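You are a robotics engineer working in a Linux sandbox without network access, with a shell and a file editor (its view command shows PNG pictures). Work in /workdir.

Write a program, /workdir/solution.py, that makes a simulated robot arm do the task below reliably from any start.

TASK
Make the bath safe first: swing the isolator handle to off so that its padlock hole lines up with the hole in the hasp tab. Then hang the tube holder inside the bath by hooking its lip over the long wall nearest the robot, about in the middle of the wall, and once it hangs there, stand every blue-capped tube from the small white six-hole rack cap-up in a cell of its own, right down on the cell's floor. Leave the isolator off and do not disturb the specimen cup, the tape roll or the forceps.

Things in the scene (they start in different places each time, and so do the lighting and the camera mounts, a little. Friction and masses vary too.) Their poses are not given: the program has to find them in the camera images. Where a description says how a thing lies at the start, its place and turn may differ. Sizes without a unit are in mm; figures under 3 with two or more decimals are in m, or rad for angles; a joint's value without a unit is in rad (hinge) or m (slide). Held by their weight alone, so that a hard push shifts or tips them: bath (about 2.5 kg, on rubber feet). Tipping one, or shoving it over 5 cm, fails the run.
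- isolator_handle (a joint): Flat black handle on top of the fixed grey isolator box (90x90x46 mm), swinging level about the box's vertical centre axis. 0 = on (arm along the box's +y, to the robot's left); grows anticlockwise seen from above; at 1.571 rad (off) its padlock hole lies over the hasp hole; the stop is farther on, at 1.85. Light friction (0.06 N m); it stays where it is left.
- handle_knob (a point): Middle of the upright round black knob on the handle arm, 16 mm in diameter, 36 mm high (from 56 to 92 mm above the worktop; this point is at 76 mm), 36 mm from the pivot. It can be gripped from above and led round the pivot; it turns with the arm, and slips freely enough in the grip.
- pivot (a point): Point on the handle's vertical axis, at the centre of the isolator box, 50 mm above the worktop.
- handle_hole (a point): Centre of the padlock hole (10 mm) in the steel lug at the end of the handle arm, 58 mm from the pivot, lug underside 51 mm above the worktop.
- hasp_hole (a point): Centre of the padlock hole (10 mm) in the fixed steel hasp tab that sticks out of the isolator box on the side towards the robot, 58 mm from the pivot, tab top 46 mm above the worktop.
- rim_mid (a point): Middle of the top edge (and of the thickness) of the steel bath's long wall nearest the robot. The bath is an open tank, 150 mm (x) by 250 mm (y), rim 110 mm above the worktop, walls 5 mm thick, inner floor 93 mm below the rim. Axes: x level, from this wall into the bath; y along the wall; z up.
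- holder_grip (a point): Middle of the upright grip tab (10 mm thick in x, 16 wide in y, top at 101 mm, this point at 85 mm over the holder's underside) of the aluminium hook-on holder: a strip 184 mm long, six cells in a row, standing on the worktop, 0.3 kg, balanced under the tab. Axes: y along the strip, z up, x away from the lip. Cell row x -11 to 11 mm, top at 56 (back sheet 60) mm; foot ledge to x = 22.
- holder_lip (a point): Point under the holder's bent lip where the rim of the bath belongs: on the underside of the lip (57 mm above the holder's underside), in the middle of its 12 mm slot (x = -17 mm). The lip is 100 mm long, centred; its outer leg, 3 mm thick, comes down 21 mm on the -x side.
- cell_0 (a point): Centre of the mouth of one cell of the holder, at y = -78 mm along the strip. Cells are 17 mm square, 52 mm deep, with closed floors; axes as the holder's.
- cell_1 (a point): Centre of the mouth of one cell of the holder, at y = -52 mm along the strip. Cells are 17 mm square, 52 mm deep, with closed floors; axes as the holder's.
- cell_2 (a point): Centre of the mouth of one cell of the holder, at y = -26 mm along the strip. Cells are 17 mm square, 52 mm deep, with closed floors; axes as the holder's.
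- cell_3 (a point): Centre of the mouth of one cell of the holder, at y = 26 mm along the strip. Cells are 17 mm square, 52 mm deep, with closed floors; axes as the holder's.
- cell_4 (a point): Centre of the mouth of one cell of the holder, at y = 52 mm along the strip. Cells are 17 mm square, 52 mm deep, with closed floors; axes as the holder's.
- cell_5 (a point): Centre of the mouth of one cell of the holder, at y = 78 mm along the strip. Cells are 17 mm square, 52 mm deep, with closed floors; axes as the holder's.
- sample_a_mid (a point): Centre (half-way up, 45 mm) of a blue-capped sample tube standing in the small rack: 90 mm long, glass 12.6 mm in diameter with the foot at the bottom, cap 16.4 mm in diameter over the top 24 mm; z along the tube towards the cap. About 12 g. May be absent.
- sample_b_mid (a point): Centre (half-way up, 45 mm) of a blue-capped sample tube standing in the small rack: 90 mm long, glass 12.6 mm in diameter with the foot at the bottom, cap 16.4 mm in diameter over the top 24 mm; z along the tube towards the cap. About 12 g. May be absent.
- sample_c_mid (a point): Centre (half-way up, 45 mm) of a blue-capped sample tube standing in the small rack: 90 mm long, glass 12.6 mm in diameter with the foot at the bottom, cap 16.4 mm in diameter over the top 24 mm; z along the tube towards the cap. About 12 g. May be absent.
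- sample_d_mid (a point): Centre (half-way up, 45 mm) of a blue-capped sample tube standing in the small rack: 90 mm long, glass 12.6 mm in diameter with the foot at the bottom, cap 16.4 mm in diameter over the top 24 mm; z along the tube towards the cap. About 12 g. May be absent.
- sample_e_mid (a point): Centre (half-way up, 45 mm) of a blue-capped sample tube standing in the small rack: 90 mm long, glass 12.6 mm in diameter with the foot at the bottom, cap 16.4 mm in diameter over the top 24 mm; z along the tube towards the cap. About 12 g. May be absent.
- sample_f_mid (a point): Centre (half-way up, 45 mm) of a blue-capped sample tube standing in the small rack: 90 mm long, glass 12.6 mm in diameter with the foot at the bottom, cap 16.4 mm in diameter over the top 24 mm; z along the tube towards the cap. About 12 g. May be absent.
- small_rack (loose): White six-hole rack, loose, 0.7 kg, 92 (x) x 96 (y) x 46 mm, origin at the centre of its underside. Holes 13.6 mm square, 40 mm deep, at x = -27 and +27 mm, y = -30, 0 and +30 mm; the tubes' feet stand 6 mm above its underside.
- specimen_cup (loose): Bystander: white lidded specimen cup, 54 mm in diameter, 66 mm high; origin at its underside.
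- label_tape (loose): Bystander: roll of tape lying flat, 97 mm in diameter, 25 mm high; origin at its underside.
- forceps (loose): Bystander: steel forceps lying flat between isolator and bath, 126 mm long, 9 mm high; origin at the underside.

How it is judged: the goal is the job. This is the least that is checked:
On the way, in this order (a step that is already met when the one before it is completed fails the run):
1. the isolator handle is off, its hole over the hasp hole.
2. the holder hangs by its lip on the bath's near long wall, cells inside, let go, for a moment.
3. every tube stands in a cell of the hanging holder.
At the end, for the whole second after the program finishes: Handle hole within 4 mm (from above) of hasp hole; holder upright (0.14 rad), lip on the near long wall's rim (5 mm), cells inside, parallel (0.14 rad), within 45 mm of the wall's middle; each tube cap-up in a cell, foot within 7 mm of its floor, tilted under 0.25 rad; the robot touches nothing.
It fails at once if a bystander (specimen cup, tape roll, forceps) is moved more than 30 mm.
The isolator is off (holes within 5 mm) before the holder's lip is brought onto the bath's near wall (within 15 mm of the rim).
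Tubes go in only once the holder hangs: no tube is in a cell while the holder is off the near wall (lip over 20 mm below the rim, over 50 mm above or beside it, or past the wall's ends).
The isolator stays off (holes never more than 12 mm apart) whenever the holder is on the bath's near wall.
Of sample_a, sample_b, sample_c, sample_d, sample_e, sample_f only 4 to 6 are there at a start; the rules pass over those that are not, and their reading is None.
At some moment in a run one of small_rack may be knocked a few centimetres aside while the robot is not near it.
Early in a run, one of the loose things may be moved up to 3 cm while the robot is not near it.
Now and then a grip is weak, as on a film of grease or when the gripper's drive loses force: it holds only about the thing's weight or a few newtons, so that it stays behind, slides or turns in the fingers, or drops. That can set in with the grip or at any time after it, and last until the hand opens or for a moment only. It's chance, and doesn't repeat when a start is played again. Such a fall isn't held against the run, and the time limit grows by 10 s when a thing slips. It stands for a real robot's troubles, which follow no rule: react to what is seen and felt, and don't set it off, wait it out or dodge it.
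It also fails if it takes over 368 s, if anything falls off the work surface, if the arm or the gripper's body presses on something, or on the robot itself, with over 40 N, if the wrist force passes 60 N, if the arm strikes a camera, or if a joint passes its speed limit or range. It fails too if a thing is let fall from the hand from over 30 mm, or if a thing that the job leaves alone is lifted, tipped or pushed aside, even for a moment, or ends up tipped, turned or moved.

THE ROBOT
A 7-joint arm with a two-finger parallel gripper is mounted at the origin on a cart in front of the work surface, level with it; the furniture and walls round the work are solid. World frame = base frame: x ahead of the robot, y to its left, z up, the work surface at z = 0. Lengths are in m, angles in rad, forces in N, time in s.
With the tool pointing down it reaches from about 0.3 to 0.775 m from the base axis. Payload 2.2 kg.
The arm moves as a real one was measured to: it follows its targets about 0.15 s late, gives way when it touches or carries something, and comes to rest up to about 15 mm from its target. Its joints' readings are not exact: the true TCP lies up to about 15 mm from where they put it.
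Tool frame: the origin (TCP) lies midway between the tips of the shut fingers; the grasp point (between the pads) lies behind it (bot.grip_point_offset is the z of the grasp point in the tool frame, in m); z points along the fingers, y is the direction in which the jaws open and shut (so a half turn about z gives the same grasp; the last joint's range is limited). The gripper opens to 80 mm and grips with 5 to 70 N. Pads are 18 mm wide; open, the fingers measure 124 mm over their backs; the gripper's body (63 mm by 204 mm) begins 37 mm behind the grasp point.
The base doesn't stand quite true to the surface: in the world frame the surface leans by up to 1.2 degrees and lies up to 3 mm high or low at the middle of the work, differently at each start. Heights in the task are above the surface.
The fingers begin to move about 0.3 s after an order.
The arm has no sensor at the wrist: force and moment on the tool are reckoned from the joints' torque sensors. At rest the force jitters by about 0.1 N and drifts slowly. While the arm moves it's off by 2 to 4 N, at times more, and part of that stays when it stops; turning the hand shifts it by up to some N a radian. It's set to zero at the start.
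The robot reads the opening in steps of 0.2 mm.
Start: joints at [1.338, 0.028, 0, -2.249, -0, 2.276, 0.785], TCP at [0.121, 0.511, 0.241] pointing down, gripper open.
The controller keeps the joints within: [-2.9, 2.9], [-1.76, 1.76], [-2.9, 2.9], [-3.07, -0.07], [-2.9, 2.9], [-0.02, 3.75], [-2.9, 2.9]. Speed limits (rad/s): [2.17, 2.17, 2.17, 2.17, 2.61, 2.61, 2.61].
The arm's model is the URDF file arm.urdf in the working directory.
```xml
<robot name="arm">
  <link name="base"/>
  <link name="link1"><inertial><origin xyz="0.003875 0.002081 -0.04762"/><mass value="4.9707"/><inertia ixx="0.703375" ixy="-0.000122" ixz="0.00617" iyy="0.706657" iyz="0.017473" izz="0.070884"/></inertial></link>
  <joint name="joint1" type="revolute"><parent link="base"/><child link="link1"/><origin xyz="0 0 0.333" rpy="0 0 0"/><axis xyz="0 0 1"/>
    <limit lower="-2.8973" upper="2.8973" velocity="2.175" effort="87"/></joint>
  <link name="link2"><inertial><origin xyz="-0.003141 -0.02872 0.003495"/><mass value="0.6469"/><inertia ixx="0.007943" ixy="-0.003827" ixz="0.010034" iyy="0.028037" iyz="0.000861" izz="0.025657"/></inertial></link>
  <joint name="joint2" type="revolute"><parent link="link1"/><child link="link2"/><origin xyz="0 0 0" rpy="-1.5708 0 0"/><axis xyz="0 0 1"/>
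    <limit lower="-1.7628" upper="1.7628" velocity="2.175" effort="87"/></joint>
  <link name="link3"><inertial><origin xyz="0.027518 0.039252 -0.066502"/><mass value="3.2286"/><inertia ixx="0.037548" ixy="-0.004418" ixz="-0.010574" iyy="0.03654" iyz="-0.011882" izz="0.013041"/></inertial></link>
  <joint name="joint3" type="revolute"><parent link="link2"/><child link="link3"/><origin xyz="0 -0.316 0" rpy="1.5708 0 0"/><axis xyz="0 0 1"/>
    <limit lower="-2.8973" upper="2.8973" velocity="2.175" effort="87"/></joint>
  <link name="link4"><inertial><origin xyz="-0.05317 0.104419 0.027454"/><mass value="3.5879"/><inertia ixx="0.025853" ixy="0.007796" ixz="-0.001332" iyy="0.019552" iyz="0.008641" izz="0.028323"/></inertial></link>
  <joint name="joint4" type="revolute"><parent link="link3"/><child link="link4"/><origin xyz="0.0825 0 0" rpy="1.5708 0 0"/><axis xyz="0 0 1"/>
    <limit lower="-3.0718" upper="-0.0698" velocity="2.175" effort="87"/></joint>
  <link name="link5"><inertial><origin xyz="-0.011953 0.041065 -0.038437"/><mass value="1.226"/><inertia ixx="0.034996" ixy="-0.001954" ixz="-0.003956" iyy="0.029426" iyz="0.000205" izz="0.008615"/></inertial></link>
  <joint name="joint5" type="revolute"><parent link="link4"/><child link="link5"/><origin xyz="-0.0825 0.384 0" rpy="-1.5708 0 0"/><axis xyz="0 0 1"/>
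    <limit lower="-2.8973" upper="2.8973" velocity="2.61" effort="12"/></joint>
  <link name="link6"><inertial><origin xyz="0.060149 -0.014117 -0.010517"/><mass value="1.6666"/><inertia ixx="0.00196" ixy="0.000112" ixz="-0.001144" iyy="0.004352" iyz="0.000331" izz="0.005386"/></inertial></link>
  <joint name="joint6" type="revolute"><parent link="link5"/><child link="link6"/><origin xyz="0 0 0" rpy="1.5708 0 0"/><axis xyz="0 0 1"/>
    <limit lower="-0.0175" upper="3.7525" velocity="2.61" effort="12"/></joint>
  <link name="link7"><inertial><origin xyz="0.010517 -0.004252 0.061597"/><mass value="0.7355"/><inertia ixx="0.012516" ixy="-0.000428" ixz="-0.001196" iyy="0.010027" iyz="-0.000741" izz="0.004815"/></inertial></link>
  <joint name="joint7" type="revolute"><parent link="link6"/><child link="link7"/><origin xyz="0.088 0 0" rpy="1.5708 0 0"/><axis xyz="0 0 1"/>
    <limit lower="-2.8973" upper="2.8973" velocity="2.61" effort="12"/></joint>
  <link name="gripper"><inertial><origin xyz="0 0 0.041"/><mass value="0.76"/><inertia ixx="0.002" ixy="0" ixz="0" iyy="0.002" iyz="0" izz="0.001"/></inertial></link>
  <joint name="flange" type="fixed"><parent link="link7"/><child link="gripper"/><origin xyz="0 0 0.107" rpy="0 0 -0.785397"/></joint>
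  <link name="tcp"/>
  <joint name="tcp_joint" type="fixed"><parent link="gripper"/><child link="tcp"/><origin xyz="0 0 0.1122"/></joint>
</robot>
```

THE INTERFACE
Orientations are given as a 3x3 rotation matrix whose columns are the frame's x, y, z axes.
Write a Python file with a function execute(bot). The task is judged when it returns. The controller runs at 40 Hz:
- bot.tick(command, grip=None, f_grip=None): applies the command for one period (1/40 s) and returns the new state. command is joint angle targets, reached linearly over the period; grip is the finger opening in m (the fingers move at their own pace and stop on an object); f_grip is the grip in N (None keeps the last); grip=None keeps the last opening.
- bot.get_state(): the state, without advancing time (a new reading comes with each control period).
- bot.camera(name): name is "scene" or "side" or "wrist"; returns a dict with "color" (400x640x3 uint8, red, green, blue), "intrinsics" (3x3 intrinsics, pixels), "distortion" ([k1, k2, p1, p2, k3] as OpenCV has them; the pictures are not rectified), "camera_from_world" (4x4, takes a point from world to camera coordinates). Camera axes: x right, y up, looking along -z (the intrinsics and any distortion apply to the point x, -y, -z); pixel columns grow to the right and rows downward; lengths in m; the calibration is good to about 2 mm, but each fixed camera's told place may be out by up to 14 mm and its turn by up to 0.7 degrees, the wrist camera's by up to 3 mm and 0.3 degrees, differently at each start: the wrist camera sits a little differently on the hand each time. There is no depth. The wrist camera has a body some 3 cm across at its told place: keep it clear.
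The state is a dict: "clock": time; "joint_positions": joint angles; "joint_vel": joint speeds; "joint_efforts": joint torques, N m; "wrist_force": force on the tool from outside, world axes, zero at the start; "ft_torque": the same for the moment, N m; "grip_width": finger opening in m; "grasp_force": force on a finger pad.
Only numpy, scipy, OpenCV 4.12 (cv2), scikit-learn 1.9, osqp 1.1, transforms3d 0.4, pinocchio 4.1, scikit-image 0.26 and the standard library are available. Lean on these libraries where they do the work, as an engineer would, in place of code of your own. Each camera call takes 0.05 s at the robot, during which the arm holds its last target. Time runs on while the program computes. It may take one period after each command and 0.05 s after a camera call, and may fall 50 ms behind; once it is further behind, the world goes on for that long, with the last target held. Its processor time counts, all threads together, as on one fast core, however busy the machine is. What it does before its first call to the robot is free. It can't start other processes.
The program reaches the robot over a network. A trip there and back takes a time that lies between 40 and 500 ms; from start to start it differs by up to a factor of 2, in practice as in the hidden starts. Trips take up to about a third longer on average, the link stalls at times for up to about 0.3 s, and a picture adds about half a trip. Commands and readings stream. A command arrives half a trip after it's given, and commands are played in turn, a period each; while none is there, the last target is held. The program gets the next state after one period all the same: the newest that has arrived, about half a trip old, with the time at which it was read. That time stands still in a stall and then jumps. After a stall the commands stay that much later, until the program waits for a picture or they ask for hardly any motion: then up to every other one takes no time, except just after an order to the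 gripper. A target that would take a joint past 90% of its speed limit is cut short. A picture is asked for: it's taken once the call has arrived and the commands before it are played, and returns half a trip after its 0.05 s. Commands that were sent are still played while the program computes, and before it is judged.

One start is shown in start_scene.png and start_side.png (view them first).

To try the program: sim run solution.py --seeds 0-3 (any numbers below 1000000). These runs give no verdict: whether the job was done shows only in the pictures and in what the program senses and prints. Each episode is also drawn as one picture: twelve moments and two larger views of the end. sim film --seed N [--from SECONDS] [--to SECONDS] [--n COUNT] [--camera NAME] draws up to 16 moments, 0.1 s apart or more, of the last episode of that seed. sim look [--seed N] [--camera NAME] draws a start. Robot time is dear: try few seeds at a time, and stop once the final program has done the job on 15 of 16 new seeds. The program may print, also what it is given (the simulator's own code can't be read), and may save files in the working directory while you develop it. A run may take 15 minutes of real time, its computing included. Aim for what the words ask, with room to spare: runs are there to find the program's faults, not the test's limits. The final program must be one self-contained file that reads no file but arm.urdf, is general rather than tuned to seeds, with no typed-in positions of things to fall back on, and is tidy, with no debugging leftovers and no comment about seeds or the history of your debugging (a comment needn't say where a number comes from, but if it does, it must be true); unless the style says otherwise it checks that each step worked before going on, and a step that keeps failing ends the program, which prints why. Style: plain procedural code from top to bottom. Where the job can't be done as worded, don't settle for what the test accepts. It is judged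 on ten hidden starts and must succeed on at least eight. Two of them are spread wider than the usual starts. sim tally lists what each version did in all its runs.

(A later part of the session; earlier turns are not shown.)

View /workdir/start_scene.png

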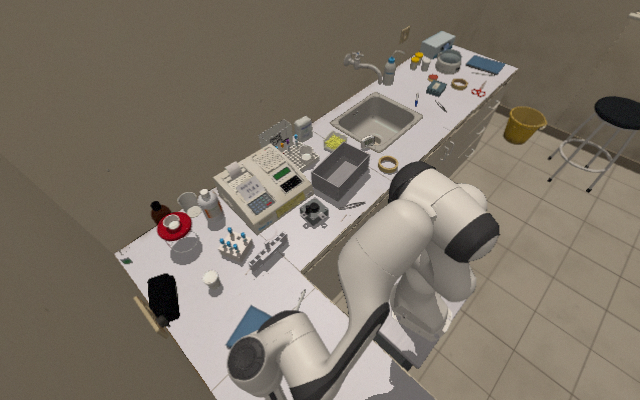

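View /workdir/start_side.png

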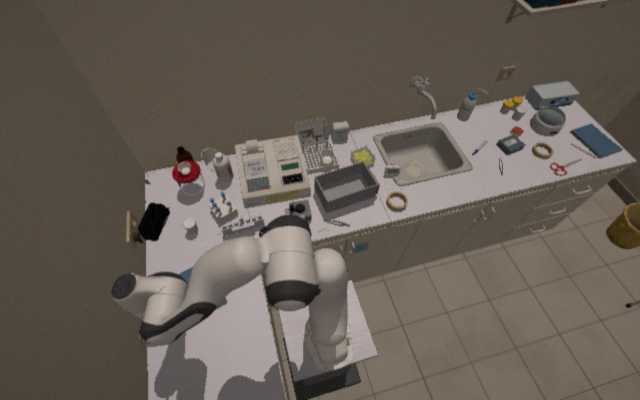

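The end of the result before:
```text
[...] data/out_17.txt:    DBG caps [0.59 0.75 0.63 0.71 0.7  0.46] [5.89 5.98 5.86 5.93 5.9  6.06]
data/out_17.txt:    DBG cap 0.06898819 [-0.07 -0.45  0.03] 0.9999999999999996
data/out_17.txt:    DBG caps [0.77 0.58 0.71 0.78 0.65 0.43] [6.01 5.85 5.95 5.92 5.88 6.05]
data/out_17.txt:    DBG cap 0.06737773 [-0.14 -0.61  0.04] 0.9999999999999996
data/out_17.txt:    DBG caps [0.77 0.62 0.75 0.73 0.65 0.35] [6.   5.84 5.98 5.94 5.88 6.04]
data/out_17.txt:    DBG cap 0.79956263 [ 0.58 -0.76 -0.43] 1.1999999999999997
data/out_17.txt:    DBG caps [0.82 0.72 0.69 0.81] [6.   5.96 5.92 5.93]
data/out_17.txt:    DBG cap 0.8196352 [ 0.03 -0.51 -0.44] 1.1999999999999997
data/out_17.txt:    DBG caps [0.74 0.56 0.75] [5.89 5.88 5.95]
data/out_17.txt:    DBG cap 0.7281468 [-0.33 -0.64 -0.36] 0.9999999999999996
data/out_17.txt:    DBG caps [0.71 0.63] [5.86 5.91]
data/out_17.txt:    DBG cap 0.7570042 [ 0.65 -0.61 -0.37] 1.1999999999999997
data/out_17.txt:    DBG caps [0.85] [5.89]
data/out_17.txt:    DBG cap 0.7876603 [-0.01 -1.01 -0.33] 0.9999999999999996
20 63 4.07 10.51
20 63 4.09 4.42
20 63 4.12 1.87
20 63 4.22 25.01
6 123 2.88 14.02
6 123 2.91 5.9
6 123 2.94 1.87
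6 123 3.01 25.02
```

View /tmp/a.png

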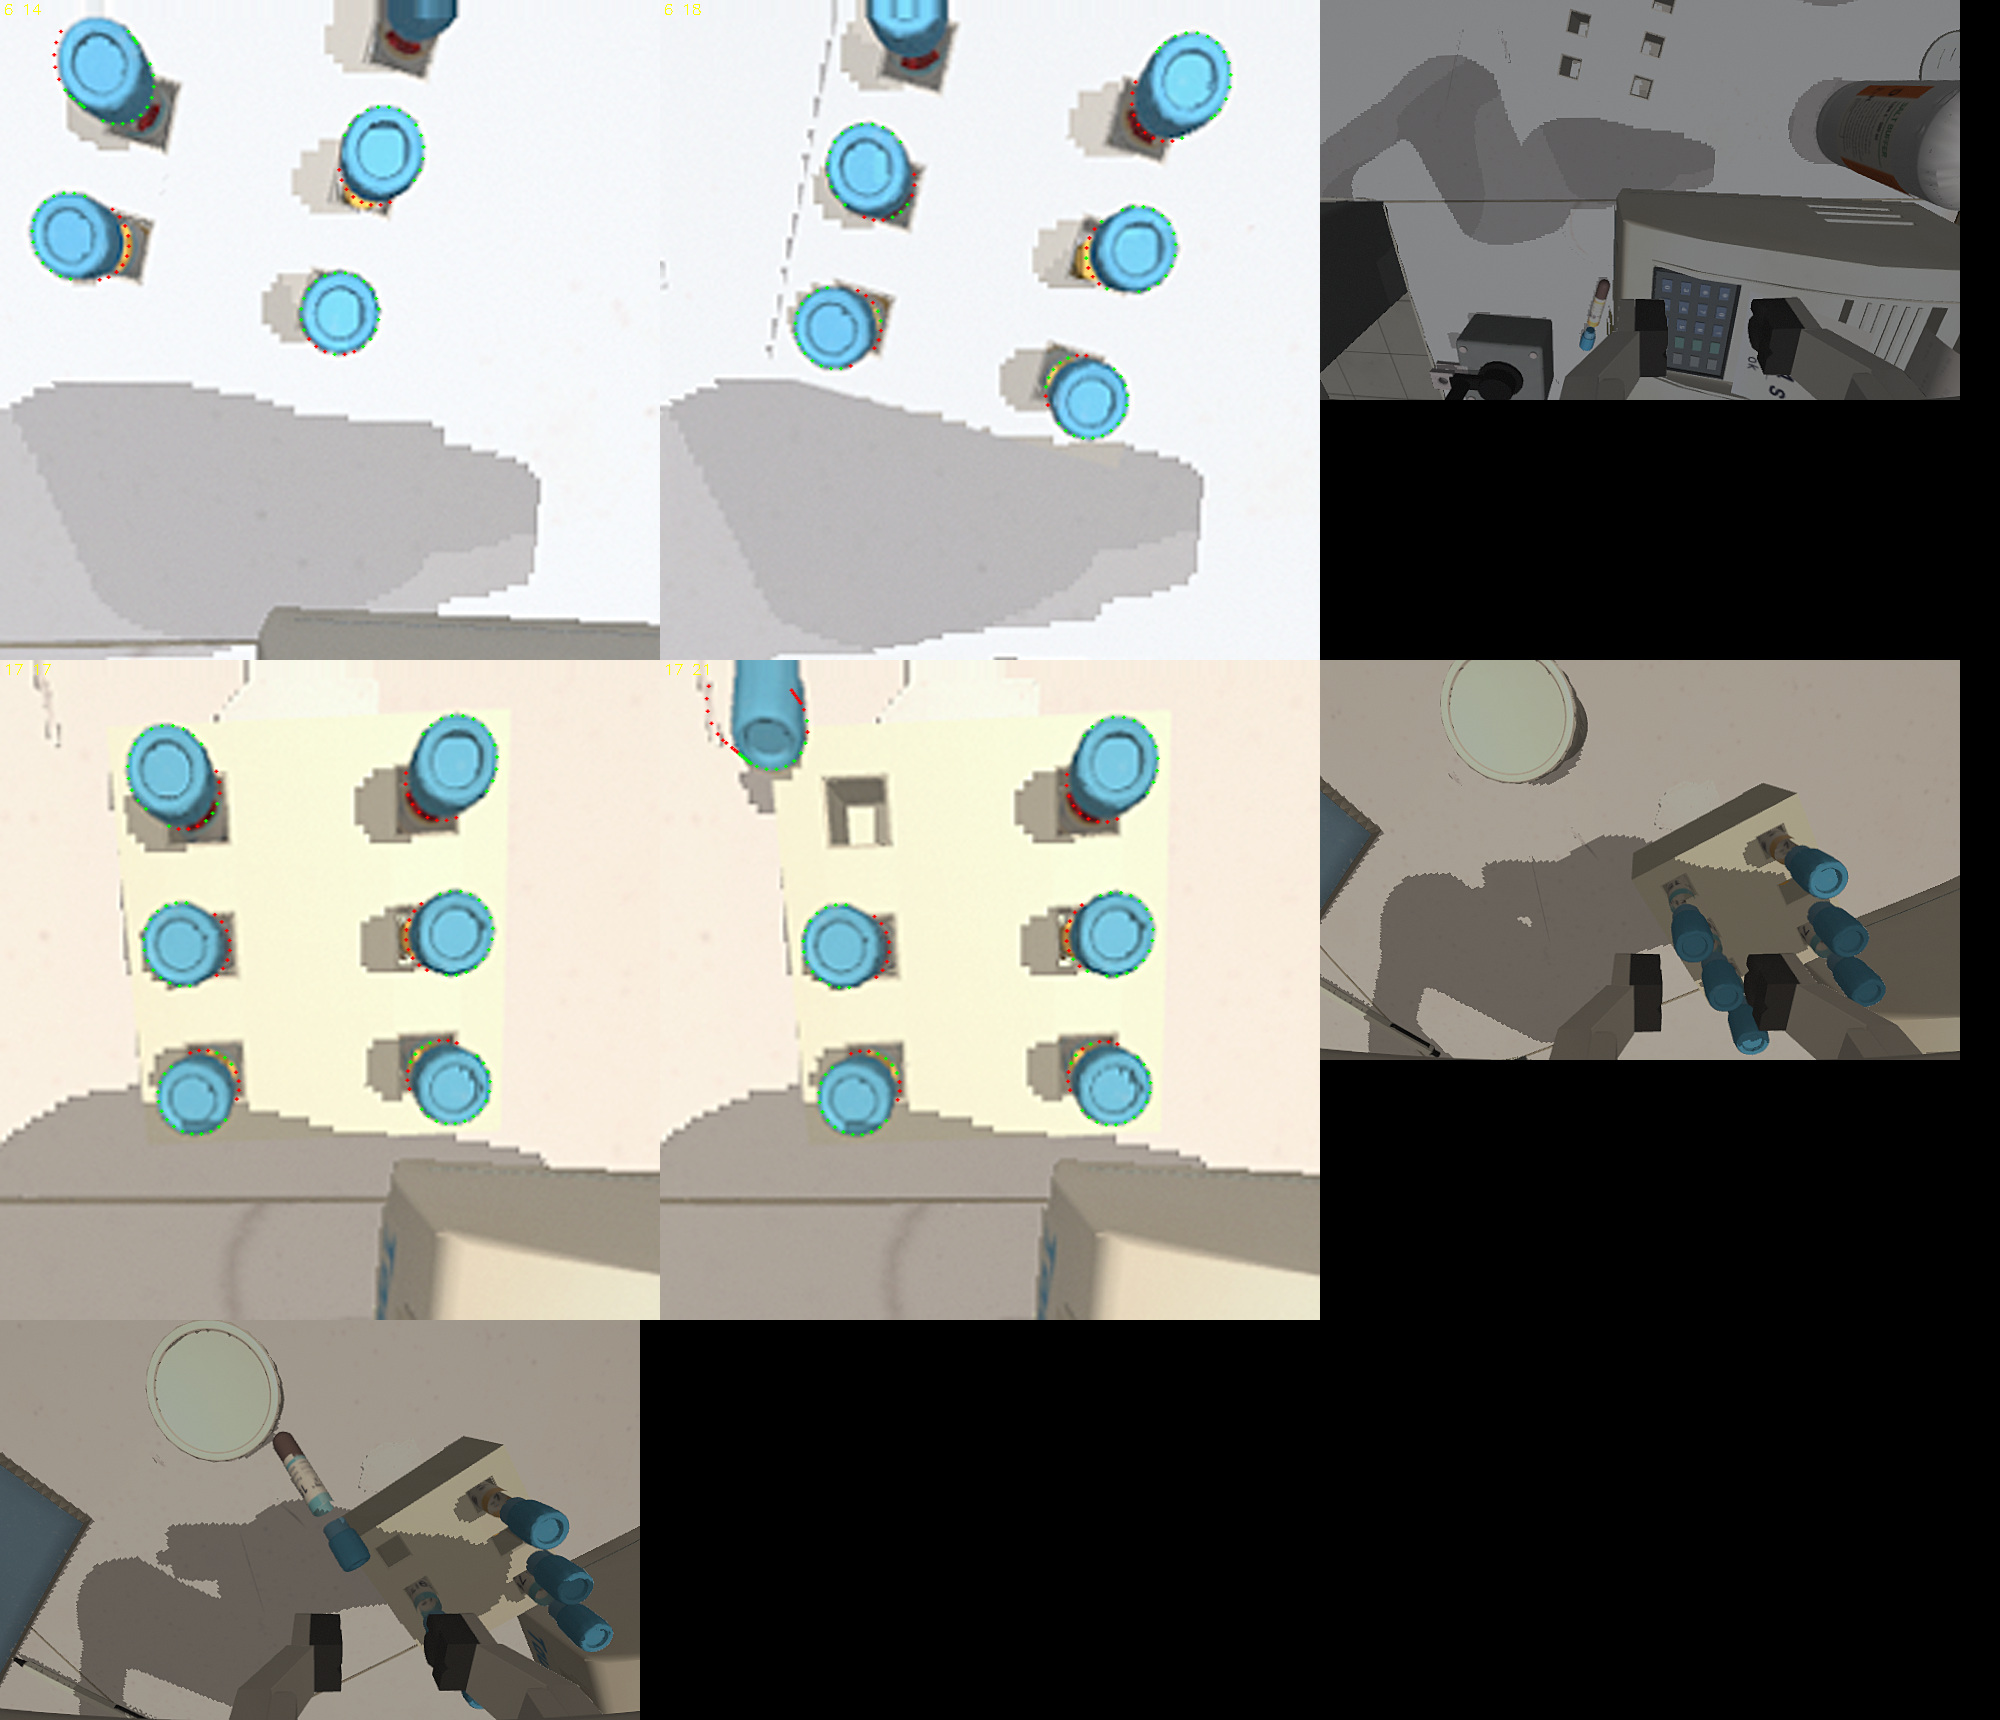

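```bash
cd /workdir; PYTHONPATH=dev python3 - <<'E'
from ed import *
rep('''    shot = r.bot.camera("wrist")
    tick(r)
''','''    asked = r.state["clock"]
    shot = r.bot.camera("wrist")
    tick(r)
    r.lag = min(r.lag, r.state["clock"] - asked + 0.1)
    if r.mount is None:
        r.mount = inv(fk(r.q)) @ inv(shot["camera_from_world"]) @ np.diag([1.0, -1, -1, 1])
''')
rep("np.clip(target - r.target, -1.7 * DT, 1.7 * DT)","np.clip(target - r.target, -TOP_SPEED * DT, TOP_SPEED * DT)")
rep("ARM.upperPositionLimit - 0.06\n","ARM.upperPositionLimit - 0.06\nTOP_SPEED = 0.8 * ARM.velocityLimit\n")
rep("abs(np.diff(path, axis=0)).max(1) / 0.75) + 1e-6)]","(abs(np.diff(path, axis=0)) / (0.44 * TOP_SPEED)).max(1)) + 1e-6)]")
between("def joint_path(","# ---------------------------------------------------------------- the job",'''def joint_path(r, goals):
    """Joint readings along straight lines through `goals`, with the distance run; None if out of reach."""
    path, run, start = [r.q], [0.0], tool(r)
    for goal in goals:
        shift, turn = goal[:3, 3] - start[:3, 3], pin.log3(goal[:3, :3] @ start[:3, :3].T)
        steps = int(max(norm(shift) / 0.008, norm(turn) / 0.04)) + 1
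        for u in np.arange(1, steps + 1) / steps:
            T = np.eye(4)
            T[:3, :3], T[:3, 3] = pin.exp3(u * turn) @ start[:3, :3], start[:3, 3] + u * shift
            q = ik(r, T, path[-1])
            if (q < LOW).any() or (q > HIGH).any() or norm(apart(tool_pose(r.belief, q), T)) > MM:
                return None
            path.append(q)
            run.append(run[-1] + norm(shift) / steps)
        start = goal
    return np.array(path), np.array(run)


def move(r, *goals, speed=0.25, **contact):
    """Go through `goals` at a mean `speed`, rounding the corners. False if a force stops the arm."""
    plan = joint_path(r, goals)
    if plan is None:
        raise Failed("a pose that the job needs is out of the arm's reach")
    path, run = plan
    slowest = (abs(np.diff(path, axis=0)) / (0.44 * TOP_SPEED)).max(1)
    times = np.r_[0, np.cumsum(np.maximum(np.diff(run) / speed, slowest) + 1e-6)]
    at = ease(0.35 + times[-1]) * times[-1]
    path = np.stack([np.interp(at, times, joint) for joint in path.T], 1)
    if len(goals) > 1:
        path = uniform_filter1d(np.pad(path, ((5, 5), (0, 0)), "edge"), 11, axis=0, mode="nearest")
    return follow(r, path, **contact)


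def go(r, *goals, speed=0.25):
    if not move(r, *goals, speed=speed):
        raise Failed("the arm ran into something")


def route(r, goal, height):
    """Up to `height`, across, and down to `goal`. A wide turn of the hand goes the way the last joint allows."""
    start = tool(r)
    up, over = (raised(T, max(0, height - T[2, 3])) for T in (start, goal))
    yaws = [(yaw_of(T) - np.arctan2(T[1, 3], T[0, 3]) + 0.75 * np.pi) % (2 * np.pi) - 0.75 * np.pi
            + np.arctan2(T[1, 3], T[0, 3]) for T in (up, over)]
    halfway = [hand((up[:3, 3] + over[:3, 3]) / 2, np.mean(yaws))] if np.ptp(yaws) > 2.5 else []
    return [up, *halfway, over, goal]


def travel(r, goal, height):
    go(r, *route(r, goal, height))


def trim(r, goal, free=True):
    """Take out, with the three big joints, what friction has left of the error in position."""
    for _ in range(2):
        error = goal[:3, 3] - tool(r)[:3, 3]
        if norm(error) < 0.6 * MM:
            return
        step = np.zeros(7)
        step[[0, 1, 3]] = np.linalg.solve(jacobian(r.q, TCP)[:3, [0, 1, 3]], error)
        follow(r, r.q + np.outer(ease(0.25), step), limit=8, free=free)


def arrive(r, goal, speed=0.1):
    go(r, goal, speed=speed)
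    trim(r, goal)


def let_go(r, opening, back):
    """Open the fingers and draw the hand back along them."""
    r.load = 0.0
    relax(r)
    grip(r, opening)
    go(r, tool(r) @ frame(z=-back), speed=0.1)


''')
between("# ---------------------------------------------------------------- the job",None,'''# ---------------------------------------------------------------- finding things

CAP_LEVEL = 87 * MM


def sweep(r, x=0.44, height=0.33):
    """Pictures, looking straight down, along the part of the worktop that the arm reaches."""
    views = []
    for y in (0.32, 0.02, -0.28):
        travel(r, hand((x, y, height), 0, 0.35), 0.24)
        views.append(look(r))
    return views


def middle_of(view):
    return view.camera[:2, 3] + (0.04, -0.02)


def spot_thing(r, views, name):
    """Look for a standing thing all over the pictures and note its place. Returns whether it was seen."""
    matches = [(*best_match(view, name, middle_of(view), 0.18, np.arange(-0.9, 0.9, 0.05), LOOSELY), view) for view in views]
    rough, found, view = max(matches, key=lambda match: match[0] * match[1].score)
    print("DBG survey", name, round(rough, 2), round(found.score, 2), found.pose[:3, 3])
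    if rough < 0.3 or found.score < 0.5:
        return False
    r.places[name] = levelled(calibrate(r, view, name, found))
    return True


def survey(r):
    """Find isolator, bath, holder, and the rack, which is where the most blue caps stand close together."""
    cluster = []
    for x, height in ((0.44, 0.33), (0.40, 0.38)):
        views = sweep(r, x, height)
        for view in views:
            spots = cap_spots(view, middle_of(view), 0.22, CAP_LEVEL)
            cluster = max([cluster] + [[b for b in spots if norm(b - a) < 0.09] for a in spots], key=len)
        missing = [name for name in THINGS if name not in r.places and not spot_thing(r, views, name)]
        missing += ["rack"] * (len(cluster) < 4)
        if not missing:
            r.rack, r.tubes = np.mean(cluster, axis=0), len(cluster)
            print("DBG note cluster", len(cluster), r.rack)
            return
    raise Failed("not found: " + ", ".join(missing))


def find(r, name, viewpoint):
    """Go and look at a standing thing, which may have been moved; viewpoint(its pose) is where to put the hand."""
    for lift, radius in ((0.0, 0.06), (0.07, 0.12)):
        travel(r, raised(viewpoint(r.places[name]), lift), 0.19)
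        if locate(r, look(r), name, radius):
            return
    raise Failed(f"the {name} is no longer to be seen where it was")


# ---------------------------------------------------------------- the isolator

def read_isolator(r):
    """The handle's angle, seen from straight above."""
    for turn in (1.3, 0.3, 2.0):
        place = r.places["isolator"]
        travel(r, place @ hand((-0.03, 0, 0.16), turn) @ frame(*-r.mount[:2, 3]), 0.19)
        view = look(r)
        if not locate(r, view, "isolator", 0.02, 0.1):
            continue
        place, spread = r.places["isolator"], np.array([0.2 * MM] * 3 + [1e-3, 1e-3, 0.2])
        found = best_of(fit(view, HANDLE, place @ frame(yaw=angle), spread, [(ISOLATOR, place)])
                        for angle in np.arange(-0.2, 1.95, 0.12))
        print("DBG handle", found.score, yaw_of(inv(place) @ found.pose), r.state["clock"])
        if found.score > 0.5:
            return yaw_of(inv(place) @ found.pose)
    raise Failed("the isolator's handle cannot be made out")


def swing_handle(r, angle):
    """Lead the knob round the pivot from `angle` to off, the hand turning with it."""
    arc = [r.places["isolator"] @ frame(yaw=a) @ hand((0, 36 * MM, 75 * MM), np.pi / 2 - 0.4)
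           for a in np.linspace(angle, np.pi / 2, 16)]
    tick(r, grip=34 * MM)
    arrive(r, raised(arc[0], 35 * MM), 0.2)
    if move(r, arc[0], speed=0.06, limit=8) and take_hold(r, 16 * MM, 20):
        if move(r, *arc[1:], speed=0.025, limit=15, free=False):
            trim(r, arc[-1], free=False)
    let_go(r, 34 * MM, 0.04)


def switch_off(r, within=1.5 * MM):
    """Swing the handle until the two padlock holes are seen to lie `within` each other."""
    for swings_left in range(5, -1, -1):
        angle = read_isolator(r)
        if abs(angle - np.pi / 2) * 58 * MM < within:
            return
        if swings_left:
            swing_handle(r, angle)
    raise Failed("the isolator's handle will not go to off")


# ---------------------------------------------------------------- the holder

LIP = np.array([-17, 0, 57]) * MM
RIM = frame(-72.5 * MM, 0, 110 * MM)


def holder_in_hand(r, view, held):
    """The holder's pose in the tool frame, allowing for its having slid or turned; None if it is not there."""
    if abs(view.opening - 10 * MM) > 3 * MM:
        return None
    spread, tab = np.array([1.5 * MM, 3 * MM, 4 * MM, 0.04, 0.02, 0.02]), inv(held)[:3, 3]
    found = fit(view, HOLDER, view.tool @ held, spread, about=tab)
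    if found.score < 0.55:
        guesses = [nudged(view.tool, np.array([0, 0, slide * MM, 0, turn, 0])) @ held
                   for slide in range(0, 31, 6) for turn in np.arange(-0.24, 0.25, 0.08)]
        found = best_of([found] + [fit(view, HOLDER, T, spread, about=tab) for T in guesses])
    print("DBG held", found.score, apart(view.tool @ held, found.pose) * 1e3)
    if found.score < 0.35:
        raise Failed("the holder is in the fingers but cannot be made out")
    return inv(view.tool) @ found.pose


def pick_holder(r):
    """Lift the holder by its tab. Returns its pose in the tool frame, or None if it did not come up properly."""
    def over(place, height=0.17):
        return place @ hand((0, 0, height), np.pi / 2)

    tick(r, grip=36 * MM)
    find(r, "holder", over)
    go(r, over(r.places["holder"], 0.12))
    if not locate(r, look(r), "holder", 0.01, 0.05):
        return None
    arrive(r, over(r.places["holder"], 0.107))
    gripping = over(r.places["holder"], 0.069)
    if move(r, gripping, speed=0.06, limit=8) and take_hold(r, 10 * MM, 60):
        expected = inv(tool(r)) @ r.places["holder"]
        r.load = 3.0
        go(r, raised(tool(r), 0.015), speed=0.05)
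        held = holder_in_hand(r, look(r), expected)
        if held is not None and norm(apart(expected, held)[:3]) < 5 * MM and r.state["grasp_force"] > 40:
            return held
        if held is not None:
            move(r, gripping, speed=0.02, limit=5, free=False)
    let_go(r, 36 * MM, 0.05)
    return None


def see_bath(r, view, others):
    found = fit(view, BATH, r.places["bath"], np.array([2 * MM, 2 * MM, 0.5 * MM, 0.002, 0.002, 0.005]), others,
                reach=5, about=RIM[:3, 3])
    print("DBG bath", found.score, apart(r.places["bath"] @ RIM, found.pose @ RIM) * 1e3)
    if found.score > 0.55:
        r.places["bath"] = levelled(found.pose @ RIM) @ frame(x=-RIM[0, 3])


def on_rim(r, inward=0.0, up=0.0):
    """Pose of the upright holder with its lip over the middle of the near wall, shifted by so many mm."""
    return r.places["bath"] @ RIM @ frame(inward * MM, 0, up * MM) @ frame(*-LIP)


def hook_holder(r, held):
    """Carry the holder to the bath, lower its lip onto the rim and let go, unless it is lost on the way."""
    travel(r, on_rim(r, 10, 85) @ inv(held), (on_rim(r, 10, 85) @ inv(held))[2, 3])
    for _ in range(3):
        for inward, up in ((3, 32), (0, 26)):
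            view = look(r)
            held = holder_in_hand(r, view, held)
            if held is None:
                return
            see_bath(r, view, [(HOLDER, view.tool @ held)])
            if move(r, on_rim(r, inward, up) @ inv(held), speed=0.06, limit=8):
                trim(r, on_rim(r, inward, up) @ inv(held))
        move(r, *(on_rim(r, *step) @ inv(held) for step in ((0, 12), (-3, 5), (-3, -1.5))), speed=0.02, limit=8, free=False)
        held = holder_in_hand(r, look(r), held)
        if held is None:
            return
        print("DBG down", apart(on_rim(r), tool(r) @ held) * 1e3)
        if apart(on_rim(r), tool(r) @ held)[2] < 4 * MM:
            let_go(r, 46 * MM, 0.06)
            return
        go(r, raised(tool(r), 0.025), speed=0.05)
    raise Failed("the holder's lip will not go down onto the rim")


def see_hung(r, view, others=()):
    """Find the holder on the rim. Returns whether it is seen hanging there.

    The wall may lie anywhere in the lip's slot, and the holder leans until its bottom edge touches the wall.
    """
    see_bath(r, view, [(HOLDER, r.hung), *others])
    rim = r.places["bath"] @ RIM
    along = apply(inv(rim) @ r.hung, LIP)[1]
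    guesses = [nudged(rim, np.array([slide * MM, along, 0, 0, (slide + 3.5) / 57, 0])) @ frame(*-LIP)
               for slide in (-3.5, -1.2, 1.2, 3.5)]
    spread, others = np.array([2 * MM, 3 * MM, 1 * MM, 0.005, 0.02, 0.02]), [(BATH, r.places["bath"]), *others]

    def merit(found):
        slide, *_, lean, _ = apart(rim, found.pose @ frame(*LIP))
        return found.score - 2 * max(0, abs(lean - (slide / MM + 3.5) / 57) - 0.015)

    found = max((fit(view, HOLDER, T, spread, others, reach=5, about=LIP) for T in [r.hung, *guesses]), key=merit)
    print("DBG hung", found.score, apart(rim, found.pose @ frame(*LIP)) * 1e3)
    if found.score > 0.4:
        r.hung = found.pose
    return found.score > 0.4


def inspect_holder(r):
    """A picture in which the whole holder is seen hanging on the rim, or None."""
    for inward, height in ((0.02, 0.27), (0.05, 0.24)):
        travel(r, on_rim(r) @ hand((inward, -0.02, height - 0.053), np.pi / 2), 0.2)
        view = look(r)
        if see_hung(r, view):
            return view
    return None


def hang_holder(r):
    find(r, "bath", lambda bath: bath @ RIM @ hand((0.02, 0, 0.13), np.pi / 2))
    for _ in range(5):
        held = pick_holder(r)
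        if held is None:
            continue
        hook_holder(r, held)
        r.hung, r.load = on_rim(r), 0.0
        tick(r, grip=46 * MM)
        if inspect_holder(r) is not None:
            return
        if not spot_thing(r, sweep(r), "holder"):
            raise Failed("the holder has fallen, and does not stand upright on the worktop")
    raise Failed("the holder keeps slipping from the fingers")


# ---------------------------------------------------------------- the tubes

CAP_MIDDLE = np.array([0, 0, 80 * MM])


def turned(tube, axis):
    """A tube's pose turned about the middle of its cap by the rotation vector `axis`, in its own frame."""
    return nudged(tube @ frame(*CAP_MIDDLE), np.r_[0, 0, 0, axis]) @ frame(*-CAP_MIDDLE)


def fit_tube(view, shape, guess, spread):
    return fit(view, shape, guess, np.array(spread), [(GLASS, guess)], 6, "tint", about=CAP_MIDDLE)


def tube_in_hand(r, view, held):
    """The tube's pose in the tool frame, allowing for its having slid or turned; None if it is not there."""
    if not 10 * MM < view.opening < 19 * MM:
        return None
    spread = 1.5 * MM, 0.7 * MM, 2 * MM, 0.005, 0.02, 1e-3
    found = fit_tube(view, TUBE_ENDS, view.tool @ held, spread)
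    if found.score < 0.6:
        cap = best_of(fit_tube(view, CAP, view.tool @ held @ frame(x=shift * MM, z=-slide * MM), spread)
                      for slide in range(-6, 22, 3) for shift in (-3, 0, 3))
        moved = best_of(fit_tube(view, TUBE_ENDS, turned(cap.pose, (0, turn, 0)), spread) for turn in np.arange(-0.48, 0.5, 0.04))
        print("DBG slip?", found.score, moved.score)
        found = moved if moved.score > found.score + 0.08 else found
    print("DBG tube", found.score, apart(view.tool @ held, found.pose) * 1e3, r.state["grasp_force"])
    return inv(view.tool) @ found.pose


def standing_tube(view, spots, index):
    """Fit the cap of the tube that stands in the rack near spots[index]."""
    others = [(CAP, frame(*spot, 6 * MM)) for i, spot in enumerate(spots) if i != index]
    spread = np.array([3 * MM, 3 * MM, 1 * MM, 1e-3, 1e-3, 1e-3])
    return fit(view, CAP, frame(*spots[index], 6 * MM), spread, others, channel="tint")


def tubes_in_rack(r, expected):
    """Places (x, y) of the tubes that stand in the rack, which may have been moved."""
    tick(r, grip=30 * MM)
    for height, yaw in ((0.23, 0.8), (0.30, 0.0)):
        travel(r, hand((*r.rack, height), yaw), 0.21)
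        view = look(r)
        spots = cap_spots(view, r.rack, 0.14, CAP_LEVEL)
        fits = [standing_tube(view, spots, i) for i in range(len(spots))]
        print("DBG caps", np.array([f.score for f in fits]))
        tubes = [found.pose[:2, 3] for found in fits if found.score > 0.45]
        if len(tubes) >= expected:
            break
    if tubes:
        r.rack = np.mean(tubes, axis=0)
    return tubes


def choose_grasp(tubes, failed):
    """Index of the tube to take and the hand's yaw, unlike the `failed` (place, yaw) tries.

    The fingers must pass between the other caps. Beyond that the cap should be in clear view, and
    the wide gripper body should lie along the worktop rather than reach to the back of it.
    """
    def merit(choice):
        index, yaw = choice
        local = [apply(inv(frame(*tubes[index], 0, yaw)), (*other, 0)) / MM for i, other in enumerate(tubes) if i != index]
        room = min([16] + [norm([max(0, abs(x) - 10.5), max(0, abs(y) - 29)]) for x, y, _ in local])
        hidden = any(0 < x < 45 and abs(y) < 25 for x, y, _ in local)
        tried = sum(norm(place - tubes[index]) < 0.01 and abs(yaw - then) < 0.6 for place, then in failed)
        return room - 3 * hidden - 2 * abs(yaw - 0.3) - 4 * tried

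    return max(((index, yaw) for index in range(len(tubes)) for yaw in np.arange(-0.7, 2.7, 0.1)), key=merit)


def pick_tube(r, tubes, index, yaw):
    """Draw a tube out of the rack by its cap. Returns its pose in the tool frame, or None if it did not come."""
    go(r, hand((*tubes[index], 0.113), yaw))
    found = standing_tube(look(r), tubes, index)
    print("DBG cap", found.score, (found.pose[:3, 3] - [*tubes[index], 0.006]) * 1e3, yaw)
    if found.score < 0.35:
        return None
    tube = frame(*found.pose[:3, 3], yaw)
    arrive(r, tube @ hand((0, 0, 0.097), 0))
    if not (move(r, tube @ hand((0, 0, 0.069), 0), speed=0.05, limit=6) and take_hold(r, 16 * MM, 25)):
        let_go(r, 30 * MM, 0.05)
        return None
    held = inv(tool(r)) @ tube
    held[1, 3] = 0.0
    go(r, raised(tool(r), 0.05), speed=0.06)
    return tube_in_hand(r, look(r), held)


def in_cell(r, cell, height=0.0):
    """Pose of a tube whose foot is `height` above the floor of a cell."""
    return r.hung @ frame(0, CELLS[cell] * MM, 4 * MM + height, np.pi / 2)


def insert_tube(r, held, cell):
    """Stand the held tube in a cell and let go, unless it is lost on the way."""
    slanted = -held[2, 2] < np.cos(0.5)
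    depth = 12 * MM if slanted else 2 * MM      # a slanted hand must stay clear of the bath's rim
    for aside in ((0, 0), (0, 0), (2, 0), (-2, 0), (0, 2), (0, -2)):
        travel(r, in_cell(r, cell) @ hand((0, 0, 0.148), 0), 0.255 if aside == (0, 0) else 0.0)
        view = look(r)
        held = tube_in_hand(r, view, held)
        if held is None:
            return
        if not see_hung(r, view, [(TUBE, view.tool @ held)]) and inspect_holder(r) is None:
            raise Failed("the holder is no longer to be seen on the bath's wall")

        def at(height):
            return in_cell(r, cell, height) @ frame(aside[0] * MM, aside[1] * MM) @ inv(held)

        if slanted or norm(tool(r)[:2, 3] - at(0.056)[:2, 3]) > 15 * MM:
            travel(r, at(0.07), 0.255)
        arrive(r, at(0.056))
        move(r, at(depth), speed=0.04, limit=4.5, free=False)
        print("DBG inserted", apart(in_cell(r, cell), tool(r) @ held) * 1e3, r.state["clock"])
        if apart(in_cell(r, cell), tool(r) @ held)[2] < depth + 10 * MM:
            let_go(r, 30 * MM, 0.04)
            go(r, raised(tool(r), 0.04))
            return
        go(r, at(0.07), speed=0.06)
    raise Failed("a tube will not go into its cell")


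def filled_cells(r):
    """The cells in which a tube is seen to stand."""
    tick(r, grip=46 * MM)
    view = inspect_holder(r)
    if view is None:
        raise Failed("the holder is no longer to be seen on the bath's wall")
    tubes = [in_cell(r, cell) for cell in range(len(CELLS))]
    spots = cap_spots(view, r.hung[:2, 3], 0.13, apply(tubes[0], CAP_MIDDLE)[2])
    print("DBG cells", *[apply(inv(r.hung), (*s, apply(tubes[0], CAP_MIDDLE)[2]))[:2] * 1e3 for s in spots])
    return [cell for cell, tube in enumerate(tubes) if any(norm(spot - apply(tube, CAP_MIDDLE)[:2]) < 10 * MM for spot in spots)]


def find_fallen_tube(r):
    """Pose (x upwards) of a tube that lies or leans on the worktop."""
    def caps_outside_bath(view, centre, radius):
        corners = np.vstack([solid["points"] for solid in BATH[:4]])
        outline = cv2.convexHull(project(view, apply(r.places["bath"], np.vstack([corners, corners * [1, 1, 1.35]]))).astype(np.int32))
        cv2.fillConvexPoly(view.caps, outline, 0)
        return cap_spots(view, centre, radius, 8 * MM)

    for spot in [spot for view in sweep(r) for spot in caps_outside_bath(view, middle_of(view), 0.22)]:
        views, pixels = [], []
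        for side in (0.045, -0.045):
            travel(r, hand((spot[0], spot[1] + side, 0.19), 0), 0.19)
            view = look(r)
            near = sorted(caps_outside_bath(view, spot, 0.07), key=lambda other: norm(other - spot))
            if near:
                views.append(view)
                pixels.append(project(view, (*near[0], 8 * MM)))
        if len(views) < 2:
            continue
        cap = cv2.triangulatePoints(*(view.K @ inv(view.camera)[:3] for view in views), *pixels).ravel()
        cap = cap[:3] / cap[3]
        slopes = [0.03] if cap[2] < 14 * MM else [0.03, np.arcsin(min(1, (cap[2] - 6 * MM) / (74 * MM)))]
        guesses = [turned(frame(*(cap - CAP_MIDDLE), yaw), (0, slope - np.pi / 2, 0))
                   for slope in slopes for yaw in np.arange(0, 2 * np.pi, 0.1)]
        found = best_of(fit_tube(views[1], TUBE_ENDS, T, [1 * MM, 2 * MM, 3 * MM, 0.08, 0.03, 1e-3]) for T in guesses)
        print("DBG stray", spot, cap * 1e3, found.score, apply(found.pose, CAP_MIDDLE) * 1e3, found.pose[:3, 2])
        if found.score > 0.5:
            return found.pose
    raise Failed("a tube has fallen where it cannot be picked up")


def clashes(r, pose):
    """Whether the gripper's body, lowered to `pose`, would meet the bath or the isolator."""
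    body = apply(pose, np.array([(x, y, z) for x in (-34, 0, 34) for y in range(-105, 106, 15) for z in (-44, -110)]) * MM)
    bath, isolator = (apply(inv(r.places[name]), body) / MM for name in ("bath", "isolator"))
    return (((abs(bath[:, :2]) < (78, 128)).all(1) & (bath[:, 2] < 115)).any()
            or ((abs(isolator[:, :2]) < (65, 50)).all(1) & (isolator[:, 2] < 95)).any())


def pick_fallen_tube(r):
    """Take a fallen tube by its cap, from as far behind as the worktop allows. Returns its pose in the tool frame."""
    tube = find_fallen_tube(r)
    cap, slope = apply(tube, CAP_MIDDLE), np.arcsin(tube[2, 2])
    for skew in (0, 0.4, -0.4, 0.8, -0.8):      # closing, the fingers swing the tube into line
        yaw = np.arctan2(-tube[1, 2], -tube[0, 2]) + skew
        grasp = hand(cap, yaw, 0.45) @ frame(z=-r.bot.grip_point_offset)
        grasp = raised(grasp, max(0, 6 * MM - grasp[2, 3]))
        way = route(r, raised(grasp, 0.12), 0.19)
        if clashes(r, grasp) or joint_path(r, way + [grasp]) is None:
            continue
        tick(r, grip=(36 + 30 * abs(skew)) * MM)
        go(r, *way)
        move(r, grasp, speed=0.035, limit=5)
        print("DBG stray try", skew, (tool(r)[:3, 3] - grasp[:3, 3]) * 1e3)
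        if tool(r)[2, 3] > grasp[2, 3] + 3 * MM:
            go(r, way[-1], speed=0.1)
            continue
        take_hold(r, 16 * MM, 25)
        held = inv(tool(r)) @ turned(frame(*(cap - CAP_MIDDLE), yaw), (0, slope - np.pi / 2, 0))
        go(r, way[-1], speed=0.08)
        return tube_in_hand(r, look(r), held)
    raise Failed("a tube has fallen where the gripper has no room to pick it up")


def load_tubes(r):
    """Fill the cells from the far end, so that the camera looks at each over empty ones."""
    filled, failed, last = [], [], len(CELLS) - 1
    for _ in range(12):
        tubes = tubes_in_rack(r, r.tubes - len(filled))
        r.tubes = max(r.tubes, len(filled) + len(tubes))
        print("DBG tubes", len(tubes), len(filled))
        if len(filled) == r.tubes:
            return
        if tubes:
            index, yaw = choose_grasp(tubes, failed)
            held, cell = pick_tube(r, tubes, index, yaw), min(set(range(len(CELLS))) - set(filled))
            if held is None:
                failed.append((tubes[index], yaw))
        elif last not in filled:
            held, cell = pick_fallen_tube(r), last
        else:
            raise Failed("a fallen tube can only be stood in the end cell, and that is taken")
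        if held is not None:
            insert_tube(r, held, cell)
            filled = filled_cells(r)
    raise Failed("the tubes keep slipping from the fingers")


def execute(bot):
    np.set_printoptions(precision=2, suppress=True, linewidth=170)  # DBG
    state = bot.get_state()
    q = np.array(state["joint_positions"])
    r = SimpleNamespace(bot=bot, state=state, q=q, target=q.copy(), lag=1.0, drag=DRAG.copy(), load=0.0,
                        mount=None, belief=np.zeros(len(DOUBT)), doubt=np.diag(DOUBT ** 2),
                        places={}, hung=None, rack=None, tubes=0)
    try:
        calibrate_mount(r)
        survey(r)
        switch_off(r)
        hang_holder(r)
        load_tubes(r)
        switch_off(r, within=2.5 * MM)
        print(f"Done: the isolator is off, the holder hangs in the bath, and its cells hold all {r.tubes} tubes.")
    except Failed as why:
        print(f"Stopped: {why}.")
''')
rep("def outline_from_above",'''def best_of(fits):
    return max(fits, key=lambda found: found.score)


def outline_from_above''')
between("def best_match(","# ---------------------------------------------------------------- the arm",'''def best_match(view, name, centre, radius, yaws, spread):
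    """The search's rough score and the fit of the likeliest upright pose of a thing."""
    matches = [(rough, fit(view, THINGS[name][0], T, spread)) for rough, T in search(view, name, centre, radius, yaws)]
    return max(matches, key=lambda match: match[0] * match[1].score)


def locate(r, view, name, radius, turn=0.5):
    """Find a standing thing again within `radius` and `turn` of its last place. Returns whether it was seen."""
    last = r.places[name]
    _, found = best_match(view, name, last[:2, 3], radius, yaw_of(last) + np.arange(-turn, turn + 0.01, 0.05),
                          LOOSELY / [1, 1, 3, 2, 2, 1])
    print("DBG locate", name, found.score, apart(last, found.pose) * 1e3)
    if found.score < 0.45:
        return False
    r.places[name] = fit(view, THINGS[name][0], levelled(calibrate(r, view, name, found)), ON_WORKTOP, reach=4).pose
    return True


''')
rep('''    """Learn from a thing seen standing on the worktop. Returns its pose, and updates the view's, accordingly."""
    seen = inv(view.camera) @ found.pose
    plan = *found.pose[:2, 3], yaw_of(found.pose)
''','''    """Learn from a thing seen standing on the worktop. Returns its pose, and updates the view's, accordingly."""
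    seen = inv(view.camera) @ found.pose
    pose = camera_pose(r, r.belief, view.q) @ seen
    plan = *pose[:2, 3], yaw_of(pose)
''')
rep("def search(view, name, centre, radius, yaws, ground=0.0)","def search(view, name, centre, radius, yaws)")
rep("ground + height)","height)");rep("cell), ground, yaw)))","cell), 0, yaw)))")
save()
E
sed -i "s/hung=p\['hung'\],/hung=p['hung'],lag=.3,/" dev/ov.py
cat > /tmp/t.py <<'E'
import sys; sys.path.insert(0,'dev')
from ov import *
q0=np.array([1.338,0.028,0,-2.249,0,2.276,0.785])
for bx,by,yaw in [(.5,-.26,0),(.44,-.25,.35),(.44,-.25,-.35),(.56,-.32,.35),(.56,-.32,-.35),(.55,-.2,0)]:
    r=SimpleNamespace(belief=np.zeros(22),q=q0,hung=nudged(frame(bx,by,.053,yaw),np.array([0,0,0,0,.12,0])))
    r.q=joint_path(r,route(r,in_cell(r,5)@hand((0,0,.148),0),.255))[0][-1]
    held=inv(frame(*CAP_MIDDLE)@hand((0,0,0),0,-1.1)@frame(z=.009))
    p=joint_path(r,route(r,in_cell(r,5,.012)@inv(held),.255))
    if p is None: print('none');continue
    q=p[0][-1];pin.forwardKinematics(ARM,ARM_DATA,q);print(q,abs(np.diff(p[0],axis=0)).max(),[ARM_DATA.oMi[i].translation for i in (4,6,7)])
r.q=q0;r.q=joint_path(r,route(r,hand((.5,.25,.19),0),.19))[0][-1]
print([int(joint_path(r,route(r,hand((.5,.25,.13),y,.45),.19)+[hand((.5,.25,.006),y,.45)]) is not None) for y in np.arange(-3.1,3.1,.2)])
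E
python3 /tmp/t.py
```

```text
[-0.05  0.4   0.   -2.19 -1.3   1.96  0.05] 0.04720561813338503 [array([ 0.2 , -0.01,  0.59]), array([ 0.47, -0.02,  0.31]), array([0.52, 0.01, 0.24])]
[-0.11  0.13  0.   -2.62 -1.75  2.15  0.21] 0.06333785161303196 [array([ 0.12, -0.01,  0.64]), array([ 0.34, -0.04,  0.31]), array([0.37, 0.01, 0.24])]
[-0.04  0.45  0.   -2.09 -1.01  1.76  0.09] 0.043514634846488515 [array([ 0.21, -0.01,  0.58]), array([ 0.5 , -0.02,  0.31]), array([ 0.55, -0.01,  0.24])]
[-0.24  0.39  0.   -2.21 -1.76  2.24  0.05] 0.06573726990369755 [array([ 0.19, -0.05,  0.59]), array([ 0.45, -0.11,  0.31]), array([ 0.49, -0.06,  0.24])]
[-0.13  0.75  0.   -1.58 -1.05  1.71 -0.12] 0.040495354102935324 [array([ 0.27, -0.04,  0.51]), array([ 0.6 , -0.08,  0.3 ]), array([ 0.67, -0.08,  0.24])]
[ 0.07  0.51  0.   -2.   -1.18  1.87 -0.  ] 0.04399579103739004 [array([0.23, 0.02, 0.57]), array([0.52, 0.04, 0.31]), array([0.57, 0.07, 0.24])]
[1, 1, 1, 1, 1, 1, 0, 0, 0, 0, 0, 0, 0, 0, 0, 0, 0, 0, 1, 1, 1, 1, 1, 1, 1, 1, 1, 1, 1, 1, 1]
```

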